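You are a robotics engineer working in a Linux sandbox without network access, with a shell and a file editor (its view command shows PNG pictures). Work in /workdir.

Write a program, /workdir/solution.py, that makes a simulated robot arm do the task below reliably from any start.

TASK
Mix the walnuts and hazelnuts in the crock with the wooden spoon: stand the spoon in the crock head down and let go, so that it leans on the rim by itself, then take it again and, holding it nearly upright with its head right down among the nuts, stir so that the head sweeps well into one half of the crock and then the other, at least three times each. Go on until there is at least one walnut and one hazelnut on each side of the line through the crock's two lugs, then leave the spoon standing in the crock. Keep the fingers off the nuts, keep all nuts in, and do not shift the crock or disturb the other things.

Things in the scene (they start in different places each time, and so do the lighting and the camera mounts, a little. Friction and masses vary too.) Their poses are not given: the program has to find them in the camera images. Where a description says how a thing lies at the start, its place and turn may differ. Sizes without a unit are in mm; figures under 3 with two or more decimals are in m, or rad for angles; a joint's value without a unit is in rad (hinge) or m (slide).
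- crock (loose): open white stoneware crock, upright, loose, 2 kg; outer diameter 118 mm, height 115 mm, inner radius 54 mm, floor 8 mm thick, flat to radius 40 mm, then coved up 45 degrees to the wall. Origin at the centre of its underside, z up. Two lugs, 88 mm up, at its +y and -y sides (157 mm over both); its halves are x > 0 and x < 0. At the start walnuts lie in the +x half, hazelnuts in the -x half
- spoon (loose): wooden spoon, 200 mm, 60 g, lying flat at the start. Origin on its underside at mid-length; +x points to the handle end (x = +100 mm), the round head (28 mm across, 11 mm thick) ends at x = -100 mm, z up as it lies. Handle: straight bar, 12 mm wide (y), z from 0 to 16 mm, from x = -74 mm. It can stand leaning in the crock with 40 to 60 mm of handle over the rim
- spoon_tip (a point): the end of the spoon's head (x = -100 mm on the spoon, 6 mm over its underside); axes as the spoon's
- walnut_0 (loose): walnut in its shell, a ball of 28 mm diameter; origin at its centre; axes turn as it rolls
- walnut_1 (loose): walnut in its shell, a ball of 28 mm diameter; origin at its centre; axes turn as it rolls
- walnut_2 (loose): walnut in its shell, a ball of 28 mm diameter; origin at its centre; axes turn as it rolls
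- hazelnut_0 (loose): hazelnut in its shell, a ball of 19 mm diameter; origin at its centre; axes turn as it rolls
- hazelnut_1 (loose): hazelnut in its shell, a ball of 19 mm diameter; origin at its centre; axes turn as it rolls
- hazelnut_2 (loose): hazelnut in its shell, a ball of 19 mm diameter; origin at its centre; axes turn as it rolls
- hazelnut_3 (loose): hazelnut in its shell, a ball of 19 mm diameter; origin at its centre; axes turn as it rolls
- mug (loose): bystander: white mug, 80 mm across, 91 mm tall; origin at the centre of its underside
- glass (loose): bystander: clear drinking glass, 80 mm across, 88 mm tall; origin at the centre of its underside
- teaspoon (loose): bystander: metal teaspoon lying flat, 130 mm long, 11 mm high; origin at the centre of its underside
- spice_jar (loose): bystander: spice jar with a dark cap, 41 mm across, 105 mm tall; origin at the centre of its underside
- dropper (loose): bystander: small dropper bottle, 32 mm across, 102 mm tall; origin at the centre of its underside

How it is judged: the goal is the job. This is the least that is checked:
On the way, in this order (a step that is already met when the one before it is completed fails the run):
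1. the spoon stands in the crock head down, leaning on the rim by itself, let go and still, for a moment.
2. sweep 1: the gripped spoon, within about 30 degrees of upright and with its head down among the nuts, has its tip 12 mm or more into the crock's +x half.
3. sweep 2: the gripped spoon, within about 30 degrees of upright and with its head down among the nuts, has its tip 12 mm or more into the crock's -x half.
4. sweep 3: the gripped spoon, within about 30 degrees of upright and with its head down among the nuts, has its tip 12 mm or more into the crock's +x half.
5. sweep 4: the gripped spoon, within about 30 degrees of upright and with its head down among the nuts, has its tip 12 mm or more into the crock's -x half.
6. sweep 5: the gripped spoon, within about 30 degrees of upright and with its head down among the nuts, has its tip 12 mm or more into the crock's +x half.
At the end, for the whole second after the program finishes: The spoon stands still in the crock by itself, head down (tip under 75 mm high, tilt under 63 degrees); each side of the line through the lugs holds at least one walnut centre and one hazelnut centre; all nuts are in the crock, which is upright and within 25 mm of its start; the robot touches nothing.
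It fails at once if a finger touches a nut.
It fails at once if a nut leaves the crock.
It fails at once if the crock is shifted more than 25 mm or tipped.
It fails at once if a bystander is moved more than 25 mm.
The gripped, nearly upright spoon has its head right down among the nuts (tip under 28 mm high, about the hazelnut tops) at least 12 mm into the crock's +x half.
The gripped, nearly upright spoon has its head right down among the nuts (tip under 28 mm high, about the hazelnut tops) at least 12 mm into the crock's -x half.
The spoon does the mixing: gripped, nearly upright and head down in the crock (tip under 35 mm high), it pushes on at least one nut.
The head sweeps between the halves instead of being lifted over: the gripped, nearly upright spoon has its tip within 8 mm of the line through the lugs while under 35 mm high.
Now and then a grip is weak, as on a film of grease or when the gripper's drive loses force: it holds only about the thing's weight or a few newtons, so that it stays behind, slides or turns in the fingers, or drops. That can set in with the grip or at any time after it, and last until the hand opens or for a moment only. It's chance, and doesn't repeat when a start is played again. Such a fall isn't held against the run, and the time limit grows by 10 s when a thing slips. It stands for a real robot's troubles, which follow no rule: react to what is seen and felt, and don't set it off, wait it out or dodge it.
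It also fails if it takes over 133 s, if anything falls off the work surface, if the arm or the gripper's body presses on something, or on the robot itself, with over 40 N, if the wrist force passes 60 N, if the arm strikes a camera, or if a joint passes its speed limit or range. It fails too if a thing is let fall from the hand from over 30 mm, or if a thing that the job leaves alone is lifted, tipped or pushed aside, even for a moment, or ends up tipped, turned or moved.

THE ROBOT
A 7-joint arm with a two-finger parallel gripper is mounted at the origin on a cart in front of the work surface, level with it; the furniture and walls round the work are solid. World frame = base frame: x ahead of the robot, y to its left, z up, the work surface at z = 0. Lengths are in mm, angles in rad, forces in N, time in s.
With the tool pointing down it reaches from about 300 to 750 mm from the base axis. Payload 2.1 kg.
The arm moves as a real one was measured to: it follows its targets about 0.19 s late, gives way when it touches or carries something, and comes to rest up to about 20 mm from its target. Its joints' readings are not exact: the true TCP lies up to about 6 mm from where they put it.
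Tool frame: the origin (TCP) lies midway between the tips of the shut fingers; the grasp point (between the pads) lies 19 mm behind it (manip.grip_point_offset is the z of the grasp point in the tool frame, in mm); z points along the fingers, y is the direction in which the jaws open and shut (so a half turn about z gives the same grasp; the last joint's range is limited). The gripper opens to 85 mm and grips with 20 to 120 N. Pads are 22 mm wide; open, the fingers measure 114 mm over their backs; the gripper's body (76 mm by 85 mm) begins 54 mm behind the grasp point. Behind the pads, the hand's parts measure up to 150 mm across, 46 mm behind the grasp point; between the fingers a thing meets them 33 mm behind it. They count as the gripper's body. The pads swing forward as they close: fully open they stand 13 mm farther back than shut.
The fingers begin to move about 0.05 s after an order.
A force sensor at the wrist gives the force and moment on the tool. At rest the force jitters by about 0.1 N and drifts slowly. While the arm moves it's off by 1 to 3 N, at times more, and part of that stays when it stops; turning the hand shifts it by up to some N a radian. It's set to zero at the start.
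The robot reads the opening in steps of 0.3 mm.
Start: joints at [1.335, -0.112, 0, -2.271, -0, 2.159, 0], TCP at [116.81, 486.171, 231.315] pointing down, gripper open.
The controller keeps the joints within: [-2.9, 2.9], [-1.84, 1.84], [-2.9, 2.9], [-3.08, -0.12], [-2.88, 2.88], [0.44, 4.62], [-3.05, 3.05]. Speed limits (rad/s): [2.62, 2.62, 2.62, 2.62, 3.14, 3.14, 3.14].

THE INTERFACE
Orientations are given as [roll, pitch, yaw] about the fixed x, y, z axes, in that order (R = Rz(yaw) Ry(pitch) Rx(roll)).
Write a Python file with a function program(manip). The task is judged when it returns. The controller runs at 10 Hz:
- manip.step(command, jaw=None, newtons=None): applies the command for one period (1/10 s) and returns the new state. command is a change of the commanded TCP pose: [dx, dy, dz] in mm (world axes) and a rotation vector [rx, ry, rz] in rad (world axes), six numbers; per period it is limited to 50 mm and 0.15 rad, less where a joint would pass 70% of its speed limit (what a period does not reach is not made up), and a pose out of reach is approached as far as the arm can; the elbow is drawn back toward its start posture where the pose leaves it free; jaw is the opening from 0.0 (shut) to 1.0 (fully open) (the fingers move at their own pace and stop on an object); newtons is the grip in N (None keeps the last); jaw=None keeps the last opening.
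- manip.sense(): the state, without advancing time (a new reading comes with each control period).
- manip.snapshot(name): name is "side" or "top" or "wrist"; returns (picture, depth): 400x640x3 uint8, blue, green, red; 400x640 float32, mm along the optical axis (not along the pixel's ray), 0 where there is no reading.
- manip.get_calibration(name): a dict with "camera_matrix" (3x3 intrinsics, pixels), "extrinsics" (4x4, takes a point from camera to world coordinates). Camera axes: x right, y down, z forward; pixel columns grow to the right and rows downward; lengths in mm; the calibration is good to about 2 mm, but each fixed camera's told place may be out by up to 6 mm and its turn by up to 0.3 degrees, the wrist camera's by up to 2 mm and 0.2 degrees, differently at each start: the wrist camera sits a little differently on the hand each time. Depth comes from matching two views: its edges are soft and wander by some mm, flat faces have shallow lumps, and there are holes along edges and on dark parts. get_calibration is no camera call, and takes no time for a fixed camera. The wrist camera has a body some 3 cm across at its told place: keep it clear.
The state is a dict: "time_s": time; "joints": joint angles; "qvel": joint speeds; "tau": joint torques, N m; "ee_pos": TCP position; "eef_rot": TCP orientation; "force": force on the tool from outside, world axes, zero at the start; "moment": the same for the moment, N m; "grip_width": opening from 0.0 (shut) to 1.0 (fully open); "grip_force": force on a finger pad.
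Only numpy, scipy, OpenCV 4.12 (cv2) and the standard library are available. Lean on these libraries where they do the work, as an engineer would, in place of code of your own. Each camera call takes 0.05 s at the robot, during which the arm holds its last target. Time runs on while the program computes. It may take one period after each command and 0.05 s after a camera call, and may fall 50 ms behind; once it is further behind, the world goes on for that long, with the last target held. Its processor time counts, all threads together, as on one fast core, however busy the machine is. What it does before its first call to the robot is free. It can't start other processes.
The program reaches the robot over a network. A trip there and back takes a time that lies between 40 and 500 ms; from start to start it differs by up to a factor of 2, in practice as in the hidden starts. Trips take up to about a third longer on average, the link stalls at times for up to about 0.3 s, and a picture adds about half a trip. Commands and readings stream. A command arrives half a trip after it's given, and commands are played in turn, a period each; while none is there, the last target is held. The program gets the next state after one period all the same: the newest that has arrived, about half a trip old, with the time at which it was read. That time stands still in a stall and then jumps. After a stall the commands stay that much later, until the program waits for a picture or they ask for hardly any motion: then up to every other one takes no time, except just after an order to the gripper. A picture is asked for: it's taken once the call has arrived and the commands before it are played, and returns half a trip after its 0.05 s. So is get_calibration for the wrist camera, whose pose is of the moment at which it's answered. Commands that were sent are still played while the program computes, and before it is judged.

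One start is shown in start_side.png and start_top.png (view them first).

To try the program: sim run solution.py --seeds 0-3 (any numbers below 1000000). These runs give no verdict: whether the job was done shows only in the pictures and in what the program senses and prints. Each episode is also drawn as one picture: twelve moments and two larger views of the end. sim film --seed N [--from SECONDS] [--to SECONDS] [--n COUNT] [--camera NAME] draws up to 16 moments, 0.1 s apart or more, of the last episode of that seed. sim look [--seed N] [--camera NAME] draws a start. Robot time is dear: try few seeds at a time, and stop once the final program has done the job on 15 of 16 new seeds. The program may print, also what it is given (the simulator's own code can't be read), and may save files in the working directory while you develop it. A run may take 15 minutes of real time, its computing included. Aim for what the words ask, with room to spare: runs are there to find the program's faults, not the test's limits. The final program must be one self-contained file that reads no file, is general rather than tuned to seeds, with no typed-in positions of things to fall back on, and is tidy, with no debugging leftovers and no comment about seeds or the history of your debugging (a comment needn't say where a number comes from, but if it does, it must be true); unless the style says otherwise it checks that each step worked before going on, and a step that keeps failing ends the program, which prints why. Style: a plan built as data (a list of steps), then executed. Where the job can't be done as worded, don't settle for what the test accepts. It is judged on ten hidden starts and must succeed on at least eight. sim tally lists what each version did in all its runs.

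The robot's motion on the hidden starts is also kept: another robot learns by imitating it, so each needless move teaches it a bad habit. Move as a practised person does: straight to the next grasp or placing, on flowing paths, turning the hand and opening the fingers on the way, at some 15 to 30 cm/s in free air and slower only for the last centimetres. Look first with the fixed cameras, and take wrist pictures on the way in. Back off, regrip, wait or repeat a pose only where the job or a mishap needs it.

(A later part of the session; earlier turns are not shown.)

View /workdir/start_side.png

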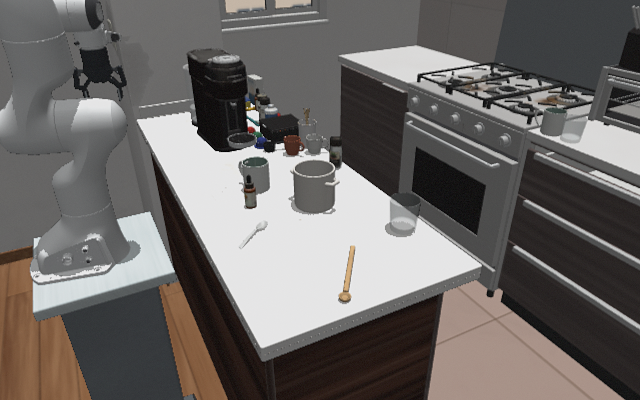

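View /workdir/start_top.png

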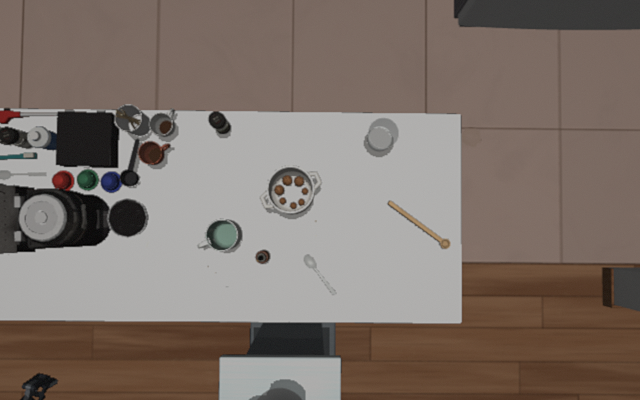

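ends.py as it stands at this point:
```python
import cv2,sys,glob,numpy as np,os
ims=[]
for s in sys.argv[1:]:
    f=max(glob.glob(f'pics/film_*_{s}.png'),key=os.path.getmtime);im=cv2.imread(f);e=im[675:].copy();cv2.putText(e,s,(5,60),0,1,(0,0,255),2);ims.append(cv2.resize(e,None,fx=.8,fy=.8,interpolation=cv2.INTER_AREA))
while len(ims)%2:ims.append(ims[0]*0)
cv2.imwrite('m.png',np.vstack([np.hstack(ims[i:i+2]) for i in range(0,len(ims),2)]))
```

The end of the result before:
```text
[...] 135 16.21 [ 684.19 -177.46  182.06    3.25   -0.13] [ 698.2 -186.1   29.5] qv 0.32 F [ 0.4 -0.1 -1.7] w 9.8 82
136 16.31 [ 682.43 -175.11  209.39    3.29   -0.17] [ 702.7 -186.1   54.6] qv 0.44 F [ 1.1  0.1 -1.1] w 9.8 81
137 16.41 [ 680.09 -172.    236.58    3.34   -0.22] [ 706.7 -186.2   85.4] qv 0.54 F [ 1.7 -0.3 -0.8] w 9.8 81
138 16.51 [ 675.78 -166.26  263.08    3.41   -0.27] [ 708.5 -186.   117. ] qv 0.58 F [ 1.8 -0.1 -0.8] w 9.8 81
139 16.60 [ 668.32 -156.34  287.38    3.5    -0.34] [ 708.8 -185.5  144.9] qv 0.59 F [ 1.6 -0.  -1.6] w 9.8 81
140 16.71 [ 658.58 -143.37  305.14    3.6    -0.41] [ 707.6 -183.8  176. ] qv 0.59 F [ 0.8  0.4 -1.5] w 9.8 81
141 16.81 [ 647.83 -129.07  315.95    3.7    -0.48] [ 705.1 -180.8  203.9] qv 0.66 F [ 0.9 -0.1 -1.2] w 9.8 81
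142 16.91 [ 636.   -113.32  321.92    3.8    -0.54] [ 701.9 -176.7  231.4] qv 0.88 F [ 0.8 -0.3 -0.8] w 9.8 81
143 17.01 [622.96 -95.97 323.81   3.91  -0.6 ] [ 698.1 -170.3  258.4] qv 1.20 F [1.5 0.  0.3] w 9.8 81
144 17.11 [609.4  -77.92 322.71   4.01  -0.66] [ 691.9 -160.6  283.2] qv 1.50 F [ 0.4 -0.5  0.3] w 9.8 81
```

```bash
cd /workdir && sim run solution.py --seeds 500-505 | tee final4.log | grep -v "survey$\|drawn"; python ends.py 500 501 502 503 504 505
```

View /workdir/m.png

```text
seed 500: ran (36.26 s, 0.99 s of it while the program computed)
  peaks (forces smoothed over 0.04 s; joint_speed as a share of its limit): {'wrist_N': 6.43, 'joint_speed': 0.47}
  printed:
    [  0.0 s] pick
    [  9.1 s] carry
    [ 12.4 s] stand
    [ 16.8 s] retake
    [ 18.8 s] stir
    [ 27.6 s] 6 sweeps so far, nuts mixed by 0 mm
    [ 27.6 s] mix
    [ 30.5 s] 6 sweeps so far, nuts mixed by 6 mm
    [ 30.5 s] leave
    [ 34.7 s] the spoon stands in the crock; both sides have both kinds of nut 14 mm or more from the line; the crock is within 4 mm of where it was
    [ 34.7 s] done
seed 501: ran (34.57 s, 0.97 s of it while the program computed)
  peaks (forces smoothed over 0.04 s; joint_speed as a share of its limit): {'wrist_N': 6.08, 'joint_speed': 0.45}
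  printed:
    [  0.0 s] pick
    [  7.8 s] carry
    [ 11.1 s] stand
    [ 15.1 s] retake
    [ 17.4 s] stir
    [ 26.1 s] 6 sweeps so far, nuts mixed by 0 mm
    [ 26.1 s] mix
    [ 28.9 s] 6 sweeps so far, nuts mixed by 18 mm
    [ 28.9 s] leave
    [ 33.0 s] the spoon stands in the crock; both sides have both kinds of nut 27 mm or more from the line; the crock is within 4 mm of where it was
    [ 33.0 s] done
seed 502: ran (34.48 s, 0.89 s of it while the program computed)
  peaks (forces smoothed over 0.04 s; joint_speed as a share of its limit): {'wrist_N': 7.04, 'joint_speed': 0.53}
  printed:
    [  0.0 s] pick
    [  8.9 s] carry
    [ 12.0 s] stand
    [ 16.1 s] retake
    [ 18.0 s] stir
    [ 26.5 s] 6 sweeps so far, nuts mixed by 0 mm
    [ 26.5 s] mix
    [ 29.3 s] 7 sweeps so far, nuts mixed by 14 mm
    [ 29.3 s] leave
    [ 33.0 s] the spoon stands in the crock; both sides have both kinds of nut 18 mm or more from the line; the crock is within 2 mm of where it was
    [ 33.0 s] done
seed 503: ran (35.02 s, 0.83 s of it while the program computed)
  peaks (forces smoothed over 0.04 s; joint_speed as a share of its limit): {'wrist_N': 6.31, 'joint_speed': 0.43}
  printed:
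    [  0.0 s] pick
    [  7.9 s] carry
    [ 10.8 s] stand
    [ 15.4 s] retake
    [ 17.9 s] stir
    [ 26.6 s] 6 sweeps so far, nuts mixed by 0 mm
    [ 26.6 s] mix
    [ 29.6 s] 7 sweeps so far, nuts mixed by 13 mm
    [ 29.6 s] leave
    [ 33.5 s] the spoon stands in the crock; both sides have both kinds of nut 17 mm or more from the line; the crock is within 6 mm of where it was
    [ 33.5 s] done
seed 504: ran (50.17 s, 1.62 s of it while the program computed)
  peaks (forces smoothed over 0.04 s; joint_speed as a share of its limit): {'wrist_N': 4.64, 'joint_speed': 0.44}
  printed:
    [  0.0 s] pick
    [  7.7 s] carry
    [ 10.6 s] stand
    [ 15.1 s] retake
    [ 17.1 s] stir
    [ 25.7 s] 6 sweeps so far, nuts mixed by 0 mm
    [ 25.7 s] mix
    [ 28.9 s] 7 sweeps so far, nuts mixed by 0 mm
    [ 31.6 s] 7 sweeps so far, nuts mixed by 0 mm
    [ 34.3 s] 7 sweeps so far, nuts mixed by 0 mm
    [ 37.0 s] 7 sweeps so far, nuts mixed by 0 mm
    [ 39.7 s] 7 sweeps so far, nuts mixed by 0 mm
    [ 42.5 s] 7 sweeps so far, nuts mixed by 0 mm
    [ 45.1 s] 7 sweeps so far, nuts mixed by 15 mm
    [ 45.1 s] leave
    [ 48.7 s] the spoon stands in the crock; both sides have both kinds of nut 15 mm or more from the line; the crock is within 4 mm of where it was
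    [ 48.7 s] done
seed 505: ran (37.42 s, 0.79 s of it while the program computed)
  peaks (forces smoothed over 0.04 s; joint_speed as a share of its limit): {'wrist_N': 5.66, 'joint_speed': 0.54}
  printed:
    [  0.0 s] pick
    [  9.4 s] carry
    [ 12.6 s] the spoon's tip has moved 23 mm in the hand
    [ 12.6 s] stand
    [ 17.0 s] retake
    [ 19.4 s] stir
    [ 28.2 s] 7 sweeps so far, nuts mixed by 0 mm
    [ 28.2 s] mix
    [ 31.5 s] 8 sweeps so far, nuts mixed by 12 mm
    [ 31.5 s] leave
    [ 35.8 s] the spoon stands in the crock; both sides have both kinds of nut 15 mm or more from the line; the crock is within 4 mm of where it was
    [ 35.8 s] done
6 run
```

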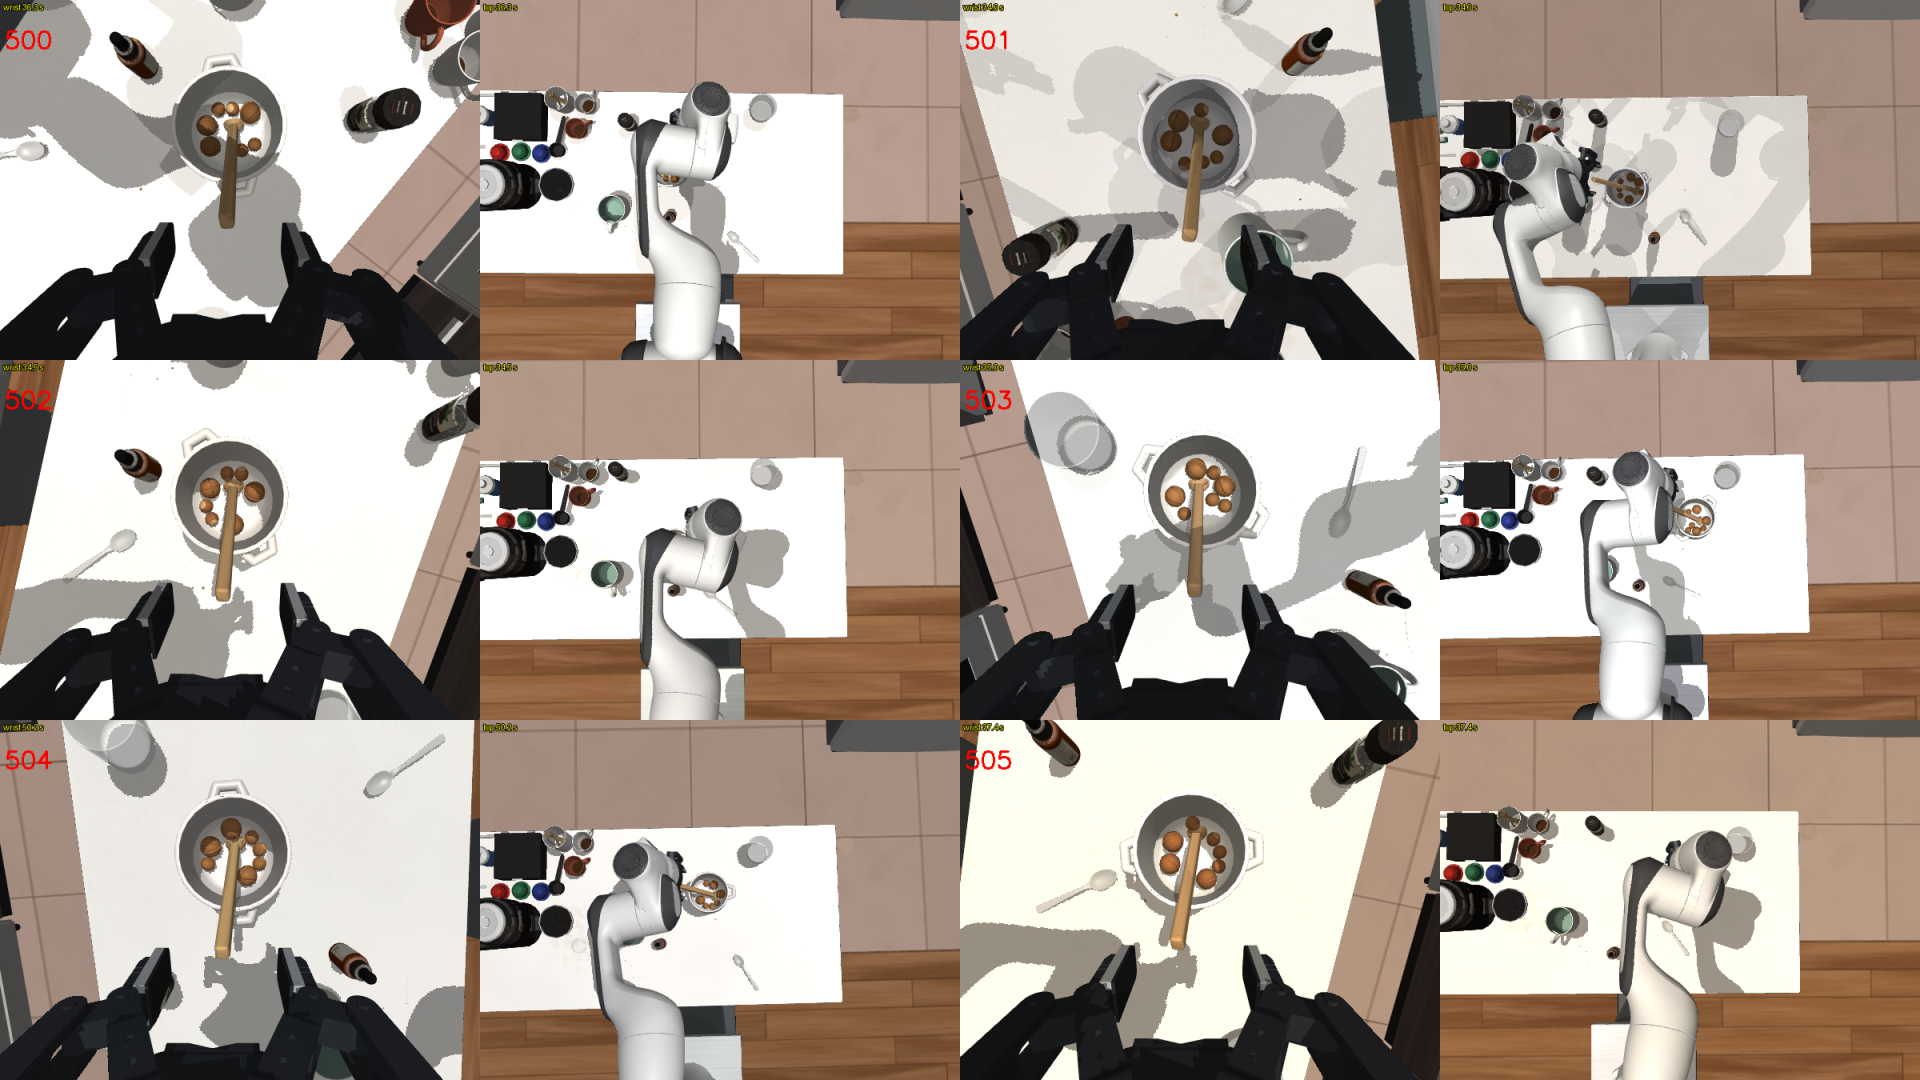

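```bash
cd /workdir && sim run solution.py --seeds 506-510 | tee -a final4.log | grep -v "survey$\|drawn"; python ends.py 506 507 508 509 510
```

View /workdir/m.png

```text
seed 506: ran (43.84 s, 1.83 s of it while the program computed)
  peaks (forces smoothed over 0.04 s; joint_speed as a share of its limit): {'wrist_N': 5.39, 'joint_speed': 0.52}
  printed:
    [  0.0 s] pick
    [ 10.2 s] carry
    [ 14.0 s] stand
    [ 18.1 s] retake
    [ 20.6 s] stir
    [ 29.4 s] 5 sweeps so far, nuts mixed by 0 mm
    [ 33.3 s] 7 sweeps so far, nuts mixed by 0 mm
    [ 33.3 s] mix
    [ 36.6 s] 8 sweeps so far, nuts mixed by 12 mm
    [ 36.6 s] leave
    [ 40.9 s] looking under the handle
    [ 42.3 s] the spoon stands in the crock; both sides have both kinds of nut 16 mm or more from the line; the crock is within 1 mm of where it was
    [ 42.3 s] done
seed 507: ran (38.05 s, 1.43 s of it while the program computed)
  peaks (forces smoothed over 0.04 s; joint_speed as a share of its limit): {'wrist_N': 5.44, 'joint_speed': 0.45}
  printed:
    [  0.0 s] pick
    [  8.4 s] carry
    [ 12.0 s] stand
    [ 16.4 s] retake
    [ 18.6 s] stir
    [ 27.0 s] 6 sweeps so far, nuts mixed by 0 mm
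    [ 27.0 s] mix
    [ 29.9 s] 6 sweeps so far, nuts mixed by 0 mm
    [ 32.8 s] 7 sweeps so far, nuts mixed by 21 mm
    [ 32.8 s] leave
    [ 36.6 s] the spoon stands in the crock; both sides have both kinds of nut 29 mm or more from the line; the crock is within 3 mm of where it was
    [ 36.6 s] done
seed 508: ran (34.43 s, 1.18 s of it while the program computed)
  peaks (forces smoothed over 0.04 s; joint_speed as a share of its limit): {'wrist_N': 4.33, 'joint_speed': 0.45}
  printed:
    [  0.0 s] pick
    [  9.1 s] carry
    [ 12.9 s] stand
    [ 17.7 s] retake
    [ 20.5 s] stir
    [ 29.1 s] 6 sweeps so far, nuts mixed by 11 mm
    [ 29.1 s] mix
    [ 29.1 s] leave
    [ 32.9 s] the spoon stands in the crock; both sides have both kinds of nut 16 mm or more from the line; the crock is within 6 mm of where it was
    [ 32.9 s] done
seed 509: ran (39.07 s, 1.63 s of it while the program computed)
  peaks (forces smoothed over 0.04 s; joint_speed as a share of its limit): {'wrist_N': 4.68, 'joint_speed': 0.44}
  printed:
    [  0.0 s] pick
    [  8.8 s] carry
    [ 12.7 s] stand
    [ 17.4 s] retake
    [ 19.8 s] stir
    [ 28.4 s] 7 sweeps so far, nuts mixed by 0 mm
    [ 28.4 s] mix
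    [ 31.4 s] 8 sweeps so far, nuts mixed by 3 mm
    [ 33.6 s] 9 sweeps so far, nuts mixed by 9 mm
    [ 33.6 s] leave
    [ 37.5 s] the spoon stands in the crock; both sides have both kinds of nut 11 mm or more from the line; the crock is within 6 mm of where it was
    [ 37.5 s] done
seed 510: ran (41.86 s, 1.15 s of it while the program computed)
  peaks (forces smoothed over 0.04 s; joint_speed as a share of its limit): {'wrist_N': 6.28, 'joint_speed': 0.54}
  printed:
    [  0.0 s] pick
    [  8.1 s] carry
    [ 11.6 s] the spoon's tip has moved 15 mm in the hand
    [ 11.6 s] stand
    [ 15.5 s] retake
    [ 17.8 s] stir
    [ 18.9 s] the spoon's tip has moved 18 mm in the hand
    [ 18.9 s] 'stir' failed: the grip did not hold
    [ 18.9 s] stand
    [ 22.1 s] retake
    [ 25.5 s] stir
    [ 34.0 s] 6 sweeps so far, nuts mixed by 0 mm
    [ 34.0 s] mix
    [ 36.5 s] 6 sweeps so far, nuts mixed by 8 mm
    [ 36.5 s] leave
    [ 40.3 s] the spoon stands in the crock; both sides have both kinds of nut 6 mm or more from the line; the crock is within 6 mm of where it was
    [ 40.3 s] done
5 run
```

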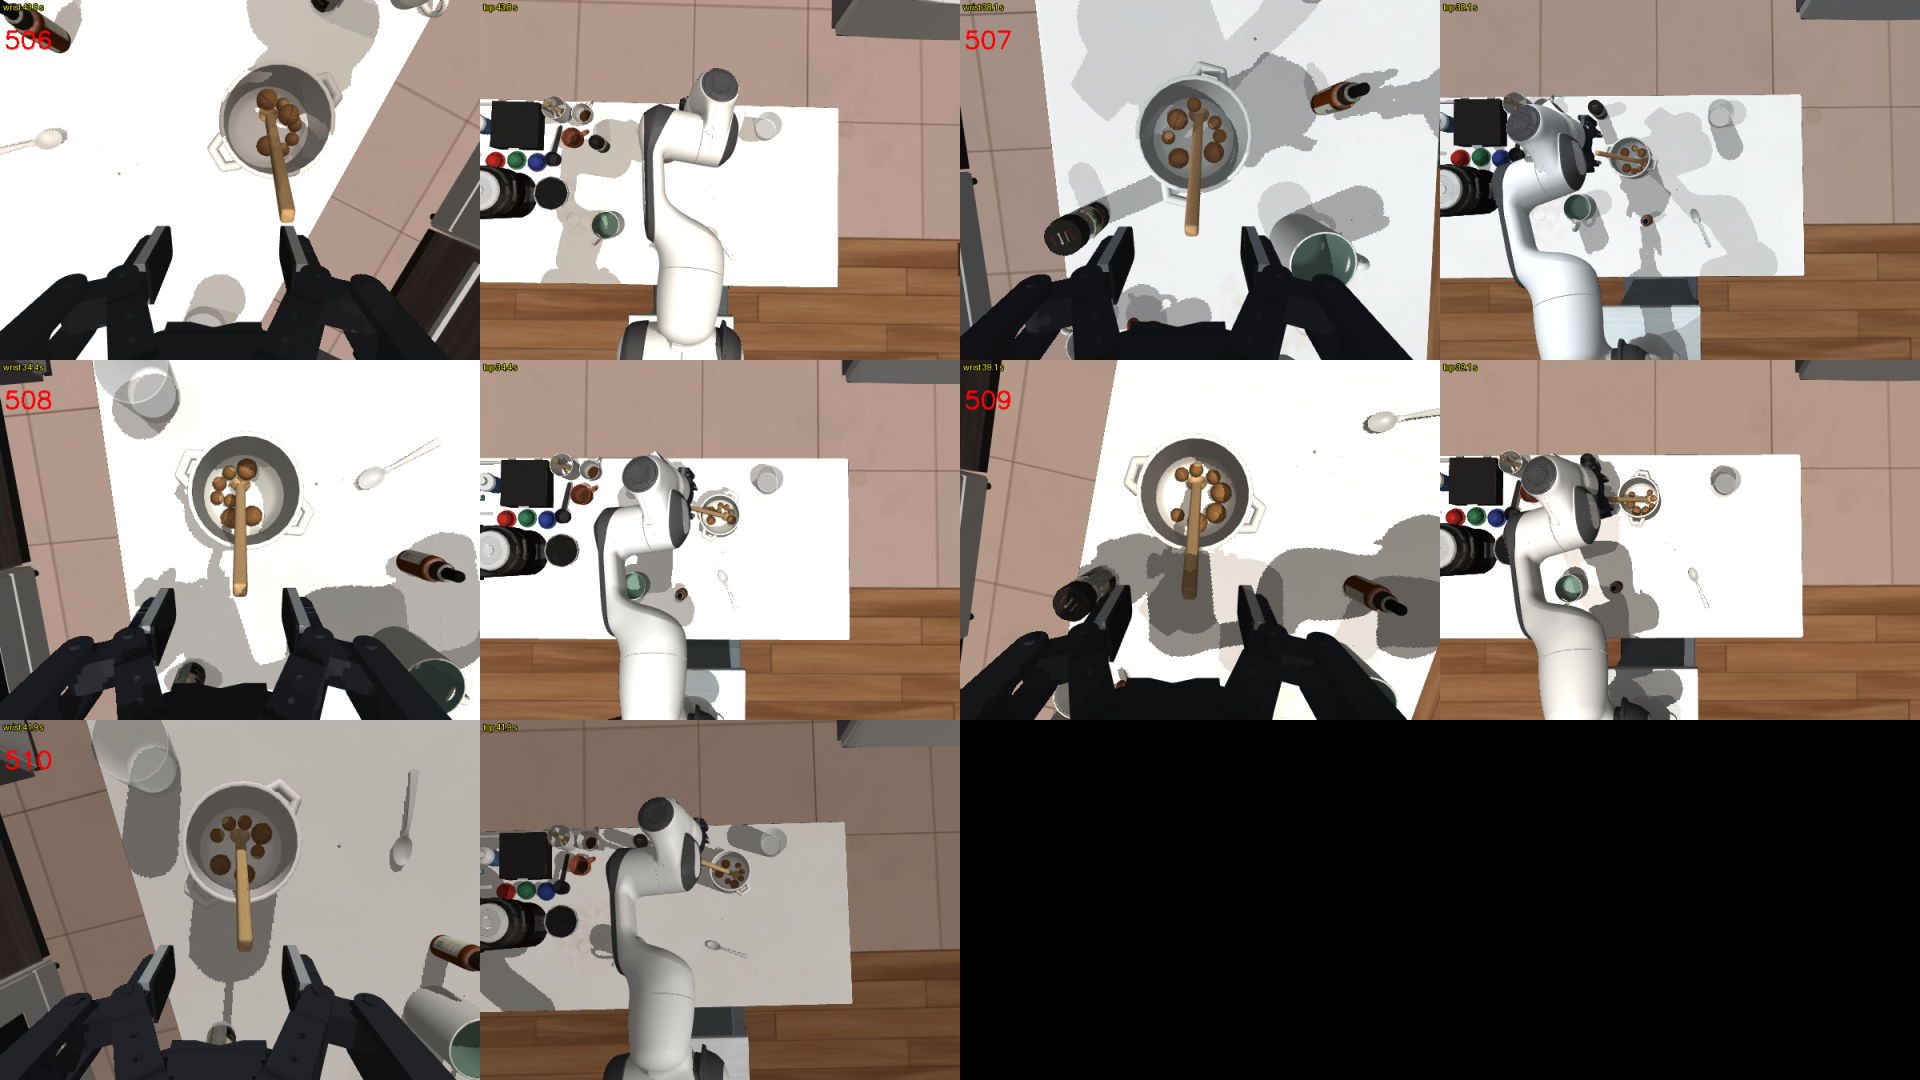

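```bash
cd /workdir && sim run solution.py --seeds 511-515 | tee -a final4.log | grep -v "survey$\|drawn"; python - <<'E'
import cv2,glob,os,numpy as np
ims=[]
for s in range(500,516):
    f=max(glob.glob(f'pics/film_*_{s}.png'),key=os.path.getmtime);e=cv2.imread(f)[675:][40:290,180:440];e=cv2.resize(e,None,fx=1.8,fy=1.8,interpolation=cv2.INTER_CUBIC);cv2.putText(e,str(s),(5,30),0,1,(0,0,255),2);ims.append(e)
cv2.imwrite('m1.png',np.vstack([np.hstack(ims[i:i+4]) for i in range(0,16,4)]))
E
python ends.py 511 512 513 514 515
```

View /workdir/m1.png

View /workdir/m.png

```text
seed 511: ran (34.39 s, 0.96 s of it while the program computed)
  peaks (forces smoothed over 0.04 s; joint_speed as a share of its limit): {'wrist_N': 3.05, 'joint_speed': 0.53}
  printed:
    [  0.0 s] pick
    [  8.1 s] carry
    [ 11.2 s] stand
    [ 15.8 s] retake
    [ 17.8 s] stir
    [ 26.2 s] 6 sweeps so far, nuts mixed by 0 mm
    [ 26.2 s] mix
    [ 29.2 s] 8 sweeps so far, nuts mixed by 15 mm
    [ 29.2 s] leave
    [ 32.9 s] the spoon stands in the crock; both sides have both kinds of nut 18 mm or more from the line; the crock is within 7 mm of where it was
    [ 32.9 s] done
seed 512: ran (47.26 s, 1.31 s of it while the program computed)
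  peaks (forces smoothed over 0.04 s; joint_speed as a share of its limit): {'wrist_N': 3.9, 'joint_speed': 0.53}
  printed:
    [  0.0 s] pick
    [  8.0 s] carry
    [ 11.4 s] stand
    [ 15.6 s] retake
    [ 17.6 s] stir
    [ 26.2 s] 7 sweeps so far, nuts mixed by 0 mm
    [ 26.2 s] mix
    [ 29.4 s] 8 sweeps so far, nuts mixed by 0 mm
    [ 32.4 s] 10 sweeps so far, nuts mixed by 1 mm
    [ 35.0 s] 11 sweeps so far, nuts mixed by 0 mm
    [ 37.3 s] 12 sweeps so far, nuts mixed by 0 mm
    [ 39.7 s] 12 sweeps so far, nuts mixed by 0 mm
    [ 42.1 s] 12 sweeps so far, nuts mixed by 11 mm
    [ 42.1 s] leave
    [ 45.8 s] the spoon stands in the crock; both sides have both kinds of nut 11 mm or more from the line; the crock is within 3 mm of where it was
    [ 45.8 s] done
seed 513: ran (45.41 s, 0.77 s of it while the program computed)
  peaks (forces smoothed over 0.04 s; joint_speed as a share of its limit): {'wrist_N': 3.95, 'joint_speed': 0.5}
  printed:
    [  0.0 s] pick
    [  9.0 s] carry
    [ 12.4 s] stand
    [ 16.9 s] retake
    [ 19.0 s] stir
    [ 22.2 s] 'stir' failed: the grip did not hold
    [ 22.2 s] stand
    [ 25.7 s] retake
    [ 28.5 s] stir
    [ 37.2 s] 6 sweeps so far, nuts mixed by 0 mm
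    [ 37.2 s] mix
    [ 39.9 s] 6 sweeps so far, nuts mixed by 10 mm
    [ 39.9 s] leave
    [ 43.8 s] the spoon stands in the crock; both sides have both kinds of nut 18 mm or more from the line; the crock is within 3 mm of where it was
    [ 43.8 s] done
seed 514: ran (36.72 s, 0.75 s of it while the program computed)
  peaks (forces smoothed over 0.04 s; joint_speed as a share of its limit): {'wrist_N': 4.3, 'joint_speed': 0.42}
  printed:
    [  0.0 s] pick
    [  7.6 s] carry
    [ 10.8 s] stand
    [ 14.8 s] retake
    [ 17.1 s] stir
    [ 25.7 s] 6 sweeps so far, nuts mixed by 2 mm
    [ 25.7 s] mix
    [ 28.6 s] 8 sweeps so far, nuts mixed by 0 mm
    [ 31.6 s] 8 sweeps so far, nuts mixed by 7 mm
    [ 31.6 s] leave
    [ 35.3 s] the spoon stands in the crock; both sides have both kinds of nut 17 mm or more from the line; the crock is within 3 mm of where it was
    [ 35.3 s] done
seed 515: ran (34.53 s, 0.55 s of it while the program computed)
  peaks (forces smoothed over 0.04 s; joint_speed as a share of its limit): {'wrist_N': 4.6, 'joint_speed': 0.38}
  printed:
    [  0.0 s] pick
    [  8.2 s] carry
    [ 11.8 s] stand
    [ 15.8 s] retake
    [ 18.0 s] stir
    [ 26.6 s] 7 sweeps so far, nuts mixed by 0 mm
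    [ 26.6 s] mix
    [ 29.3 s] 8 sweeps so far, nuts mixed by 17 mm
    [ 29.3 s] leave
    [ 33.0 s] the spoon stands in the crock; both sides have both kinds of nut 20 mm or more from the line; the crock is within 5 mm of where it was
    [ 33.0 s] done
5 run
```

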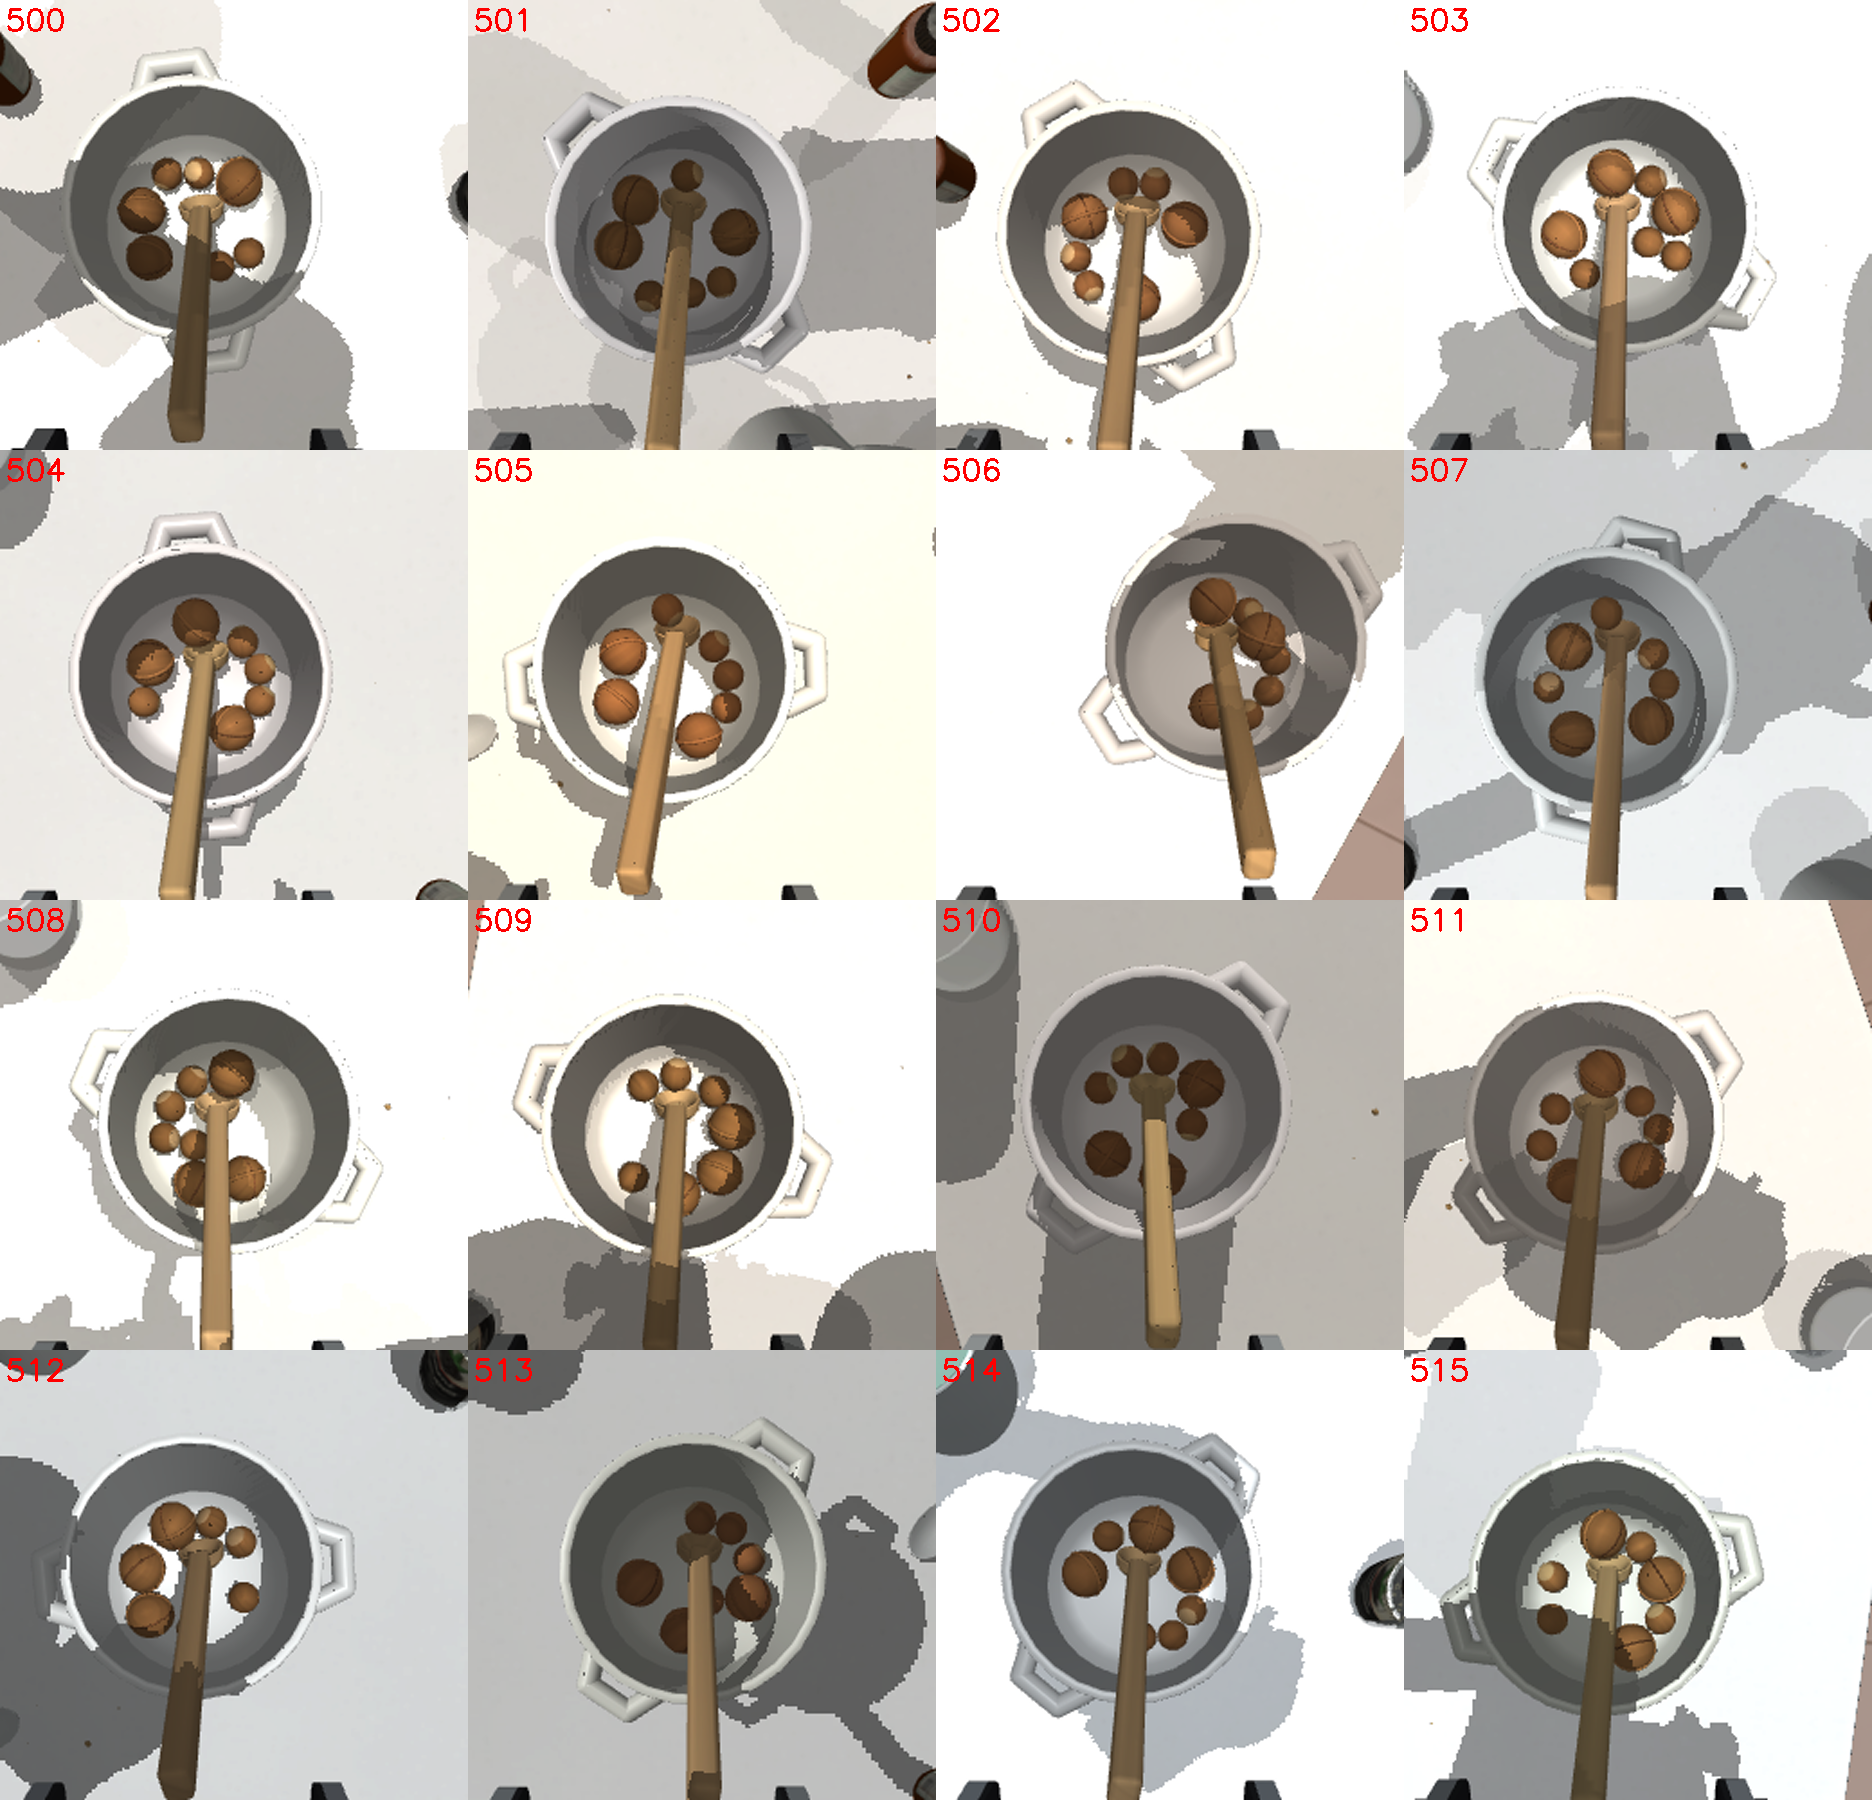

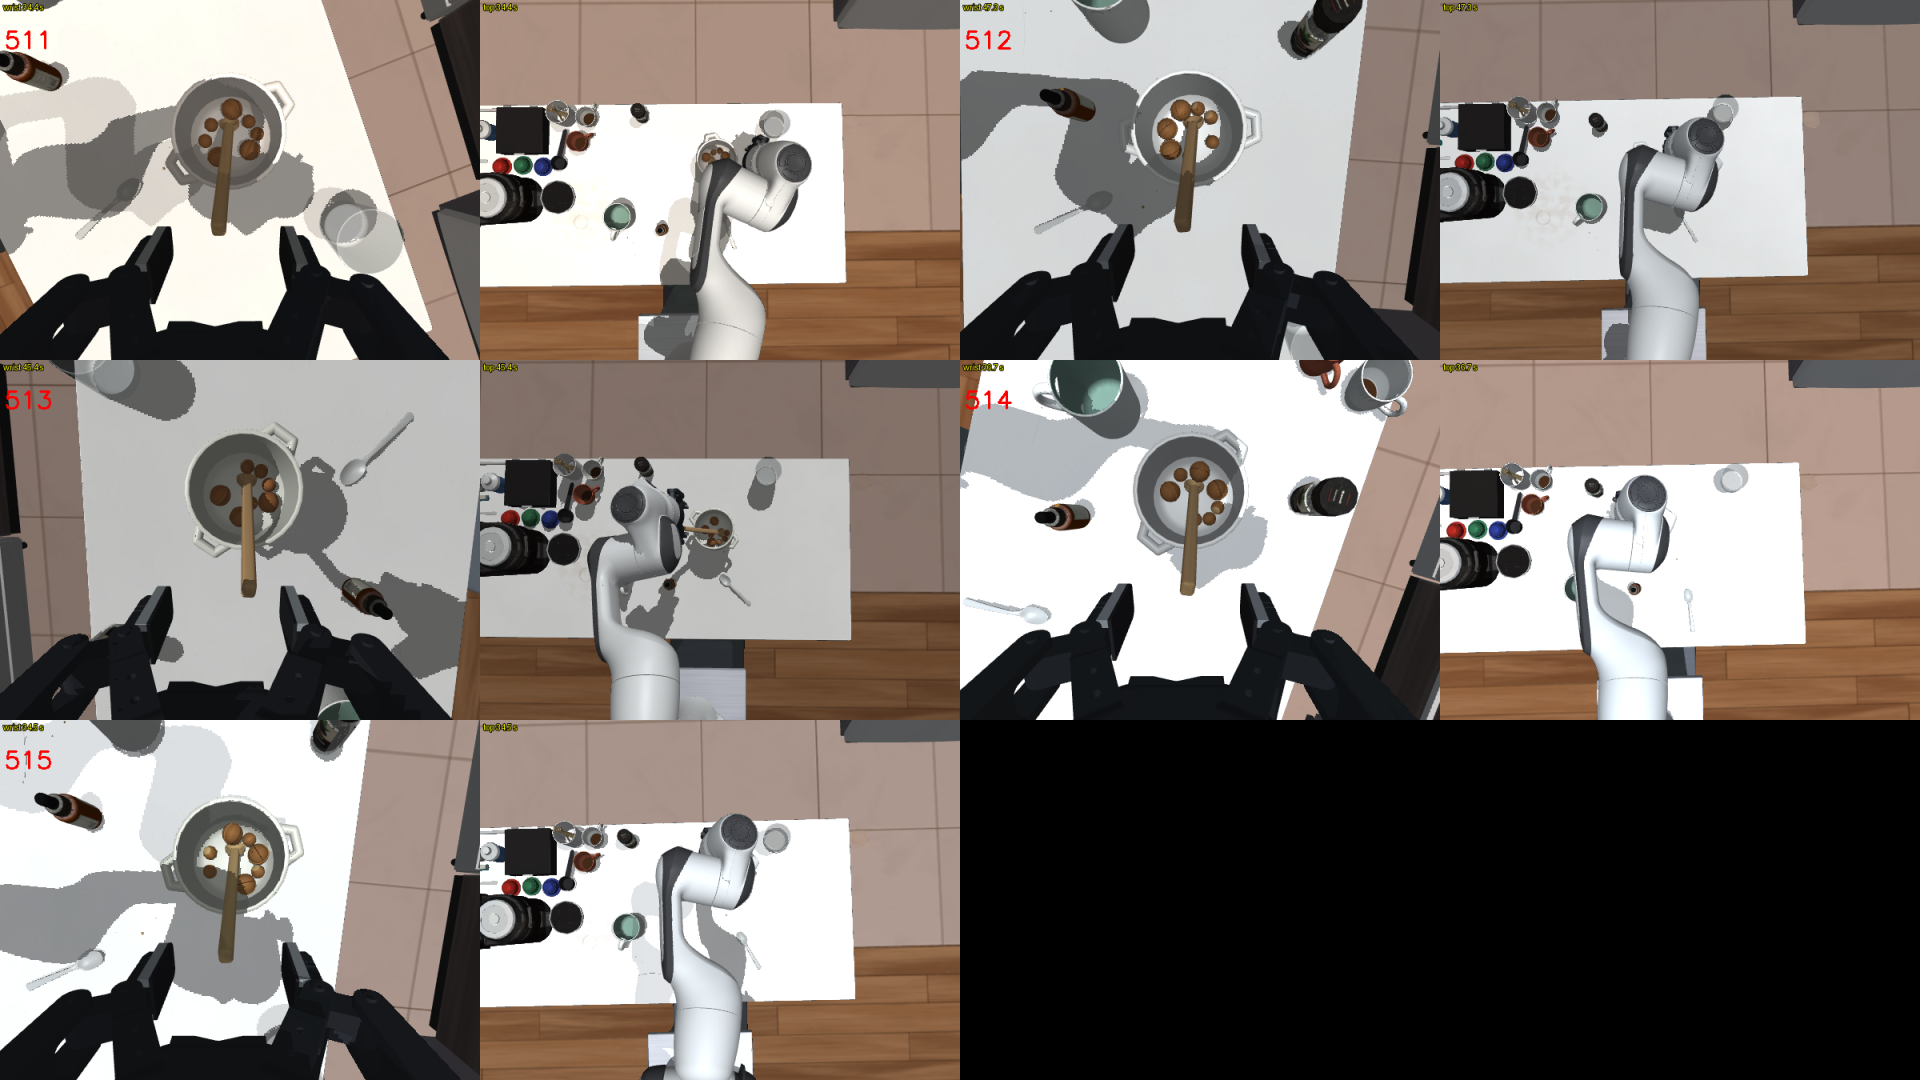

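```bash
cd /workdir && sim tally | tail -30; grep -n -i "seed\|debug\|DBG\|open(\|pickle" solution.py; grep -n "^import\|^from" solution.py; wc -l solution.py; grep -c "done$" final4.log; grep -o "wrist_N': [0-9.]*\|joint_speed': [0-9.]*" final4.log | sort -k1,1 -k2n | awk '{a[$1]=$2}END{for(k in a)print k,a[k]}'
```

```text
versions 1-2: 10 runs
version 3, dev.py: 2 runs, on seeds 0-1; peak wrist force 8 N, highest fall 4 mm, largest shift of a thing to be left alone 3 mm
version 4, dev.py: 4 runs, on seeds 2-5; peak wrist force 8 N, highest fall 3 mm, largest shift of a thing to be left alone 66 mm
version 5, dev.py: 3 runs, on seeds 3-5; peak wrist force 5 N, highest fall 4 mm, largest shift of a thing to be left alone 0 mm
version 6, dev.py: 4 runs, on seeds 101,113,130,135; peak wrist force 8 N, highest fall 37 mm, largest shift of a thing to be left alone 0 mm
version 7, inj.py: 2 runs, on seeds 102,117; peak wrist force 8 N, highest fall 107 mm, largest shift of a thing to be left alone 0 mm
version 8, solution.py: 10 runs, on seeds 200-209; peak wrist force 7 N, highest fall 4 mm, largest shift of a thing to be left alone 0 mm
version 9, solution.py: 6 runs, on seeds 300-305; peak wrist force 9 N, highest fall 3 mm, largest shift of a thing to be left alone 1 mm
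version 10, dev.py: 3 runs, on seeds 301-303; peak wrist force 9 N, highest fall 2 mm, largest shift of a thing to be left alone 1 mm
version 11, solution.py: 11 runs, on seeds 400-410; peak wrist force 8 N, highest fall 6 mm, largest shift of a thing to be left alone 5 mm
version 12, dev.py: 1 runs, on seeds 405; peak wrist force 1 N, highest fall 0 mm, largest shift of a thing to be left alone 0 mm
version 13, dev.py: 1 runs, on seeds 405; peak wrist force 7 N, highest fall 3 mm, largest shift of a thing to be left alone 0 mm
version 14, solution.py as it stands: 16 runs, on seeds 500-515; peak wrist force 7 N, highest fall 6 mm, largest shift of a thing to be left alone 2 mm
9:from dataclasses import dataclass
10:from itertools import chain, product
11:from typing import Callable
13:import cv2
14:import numpy as np
15:from scipy.interpolate import BSpline
16:from scipy.ndimage import uniform_filter1d
17:from scipy.optimize import least_squares
18:from scipy.spatial.transform import Rotation
1170 solution.py
16
joint_speed': 0.54
wrist_N': 7.04
```

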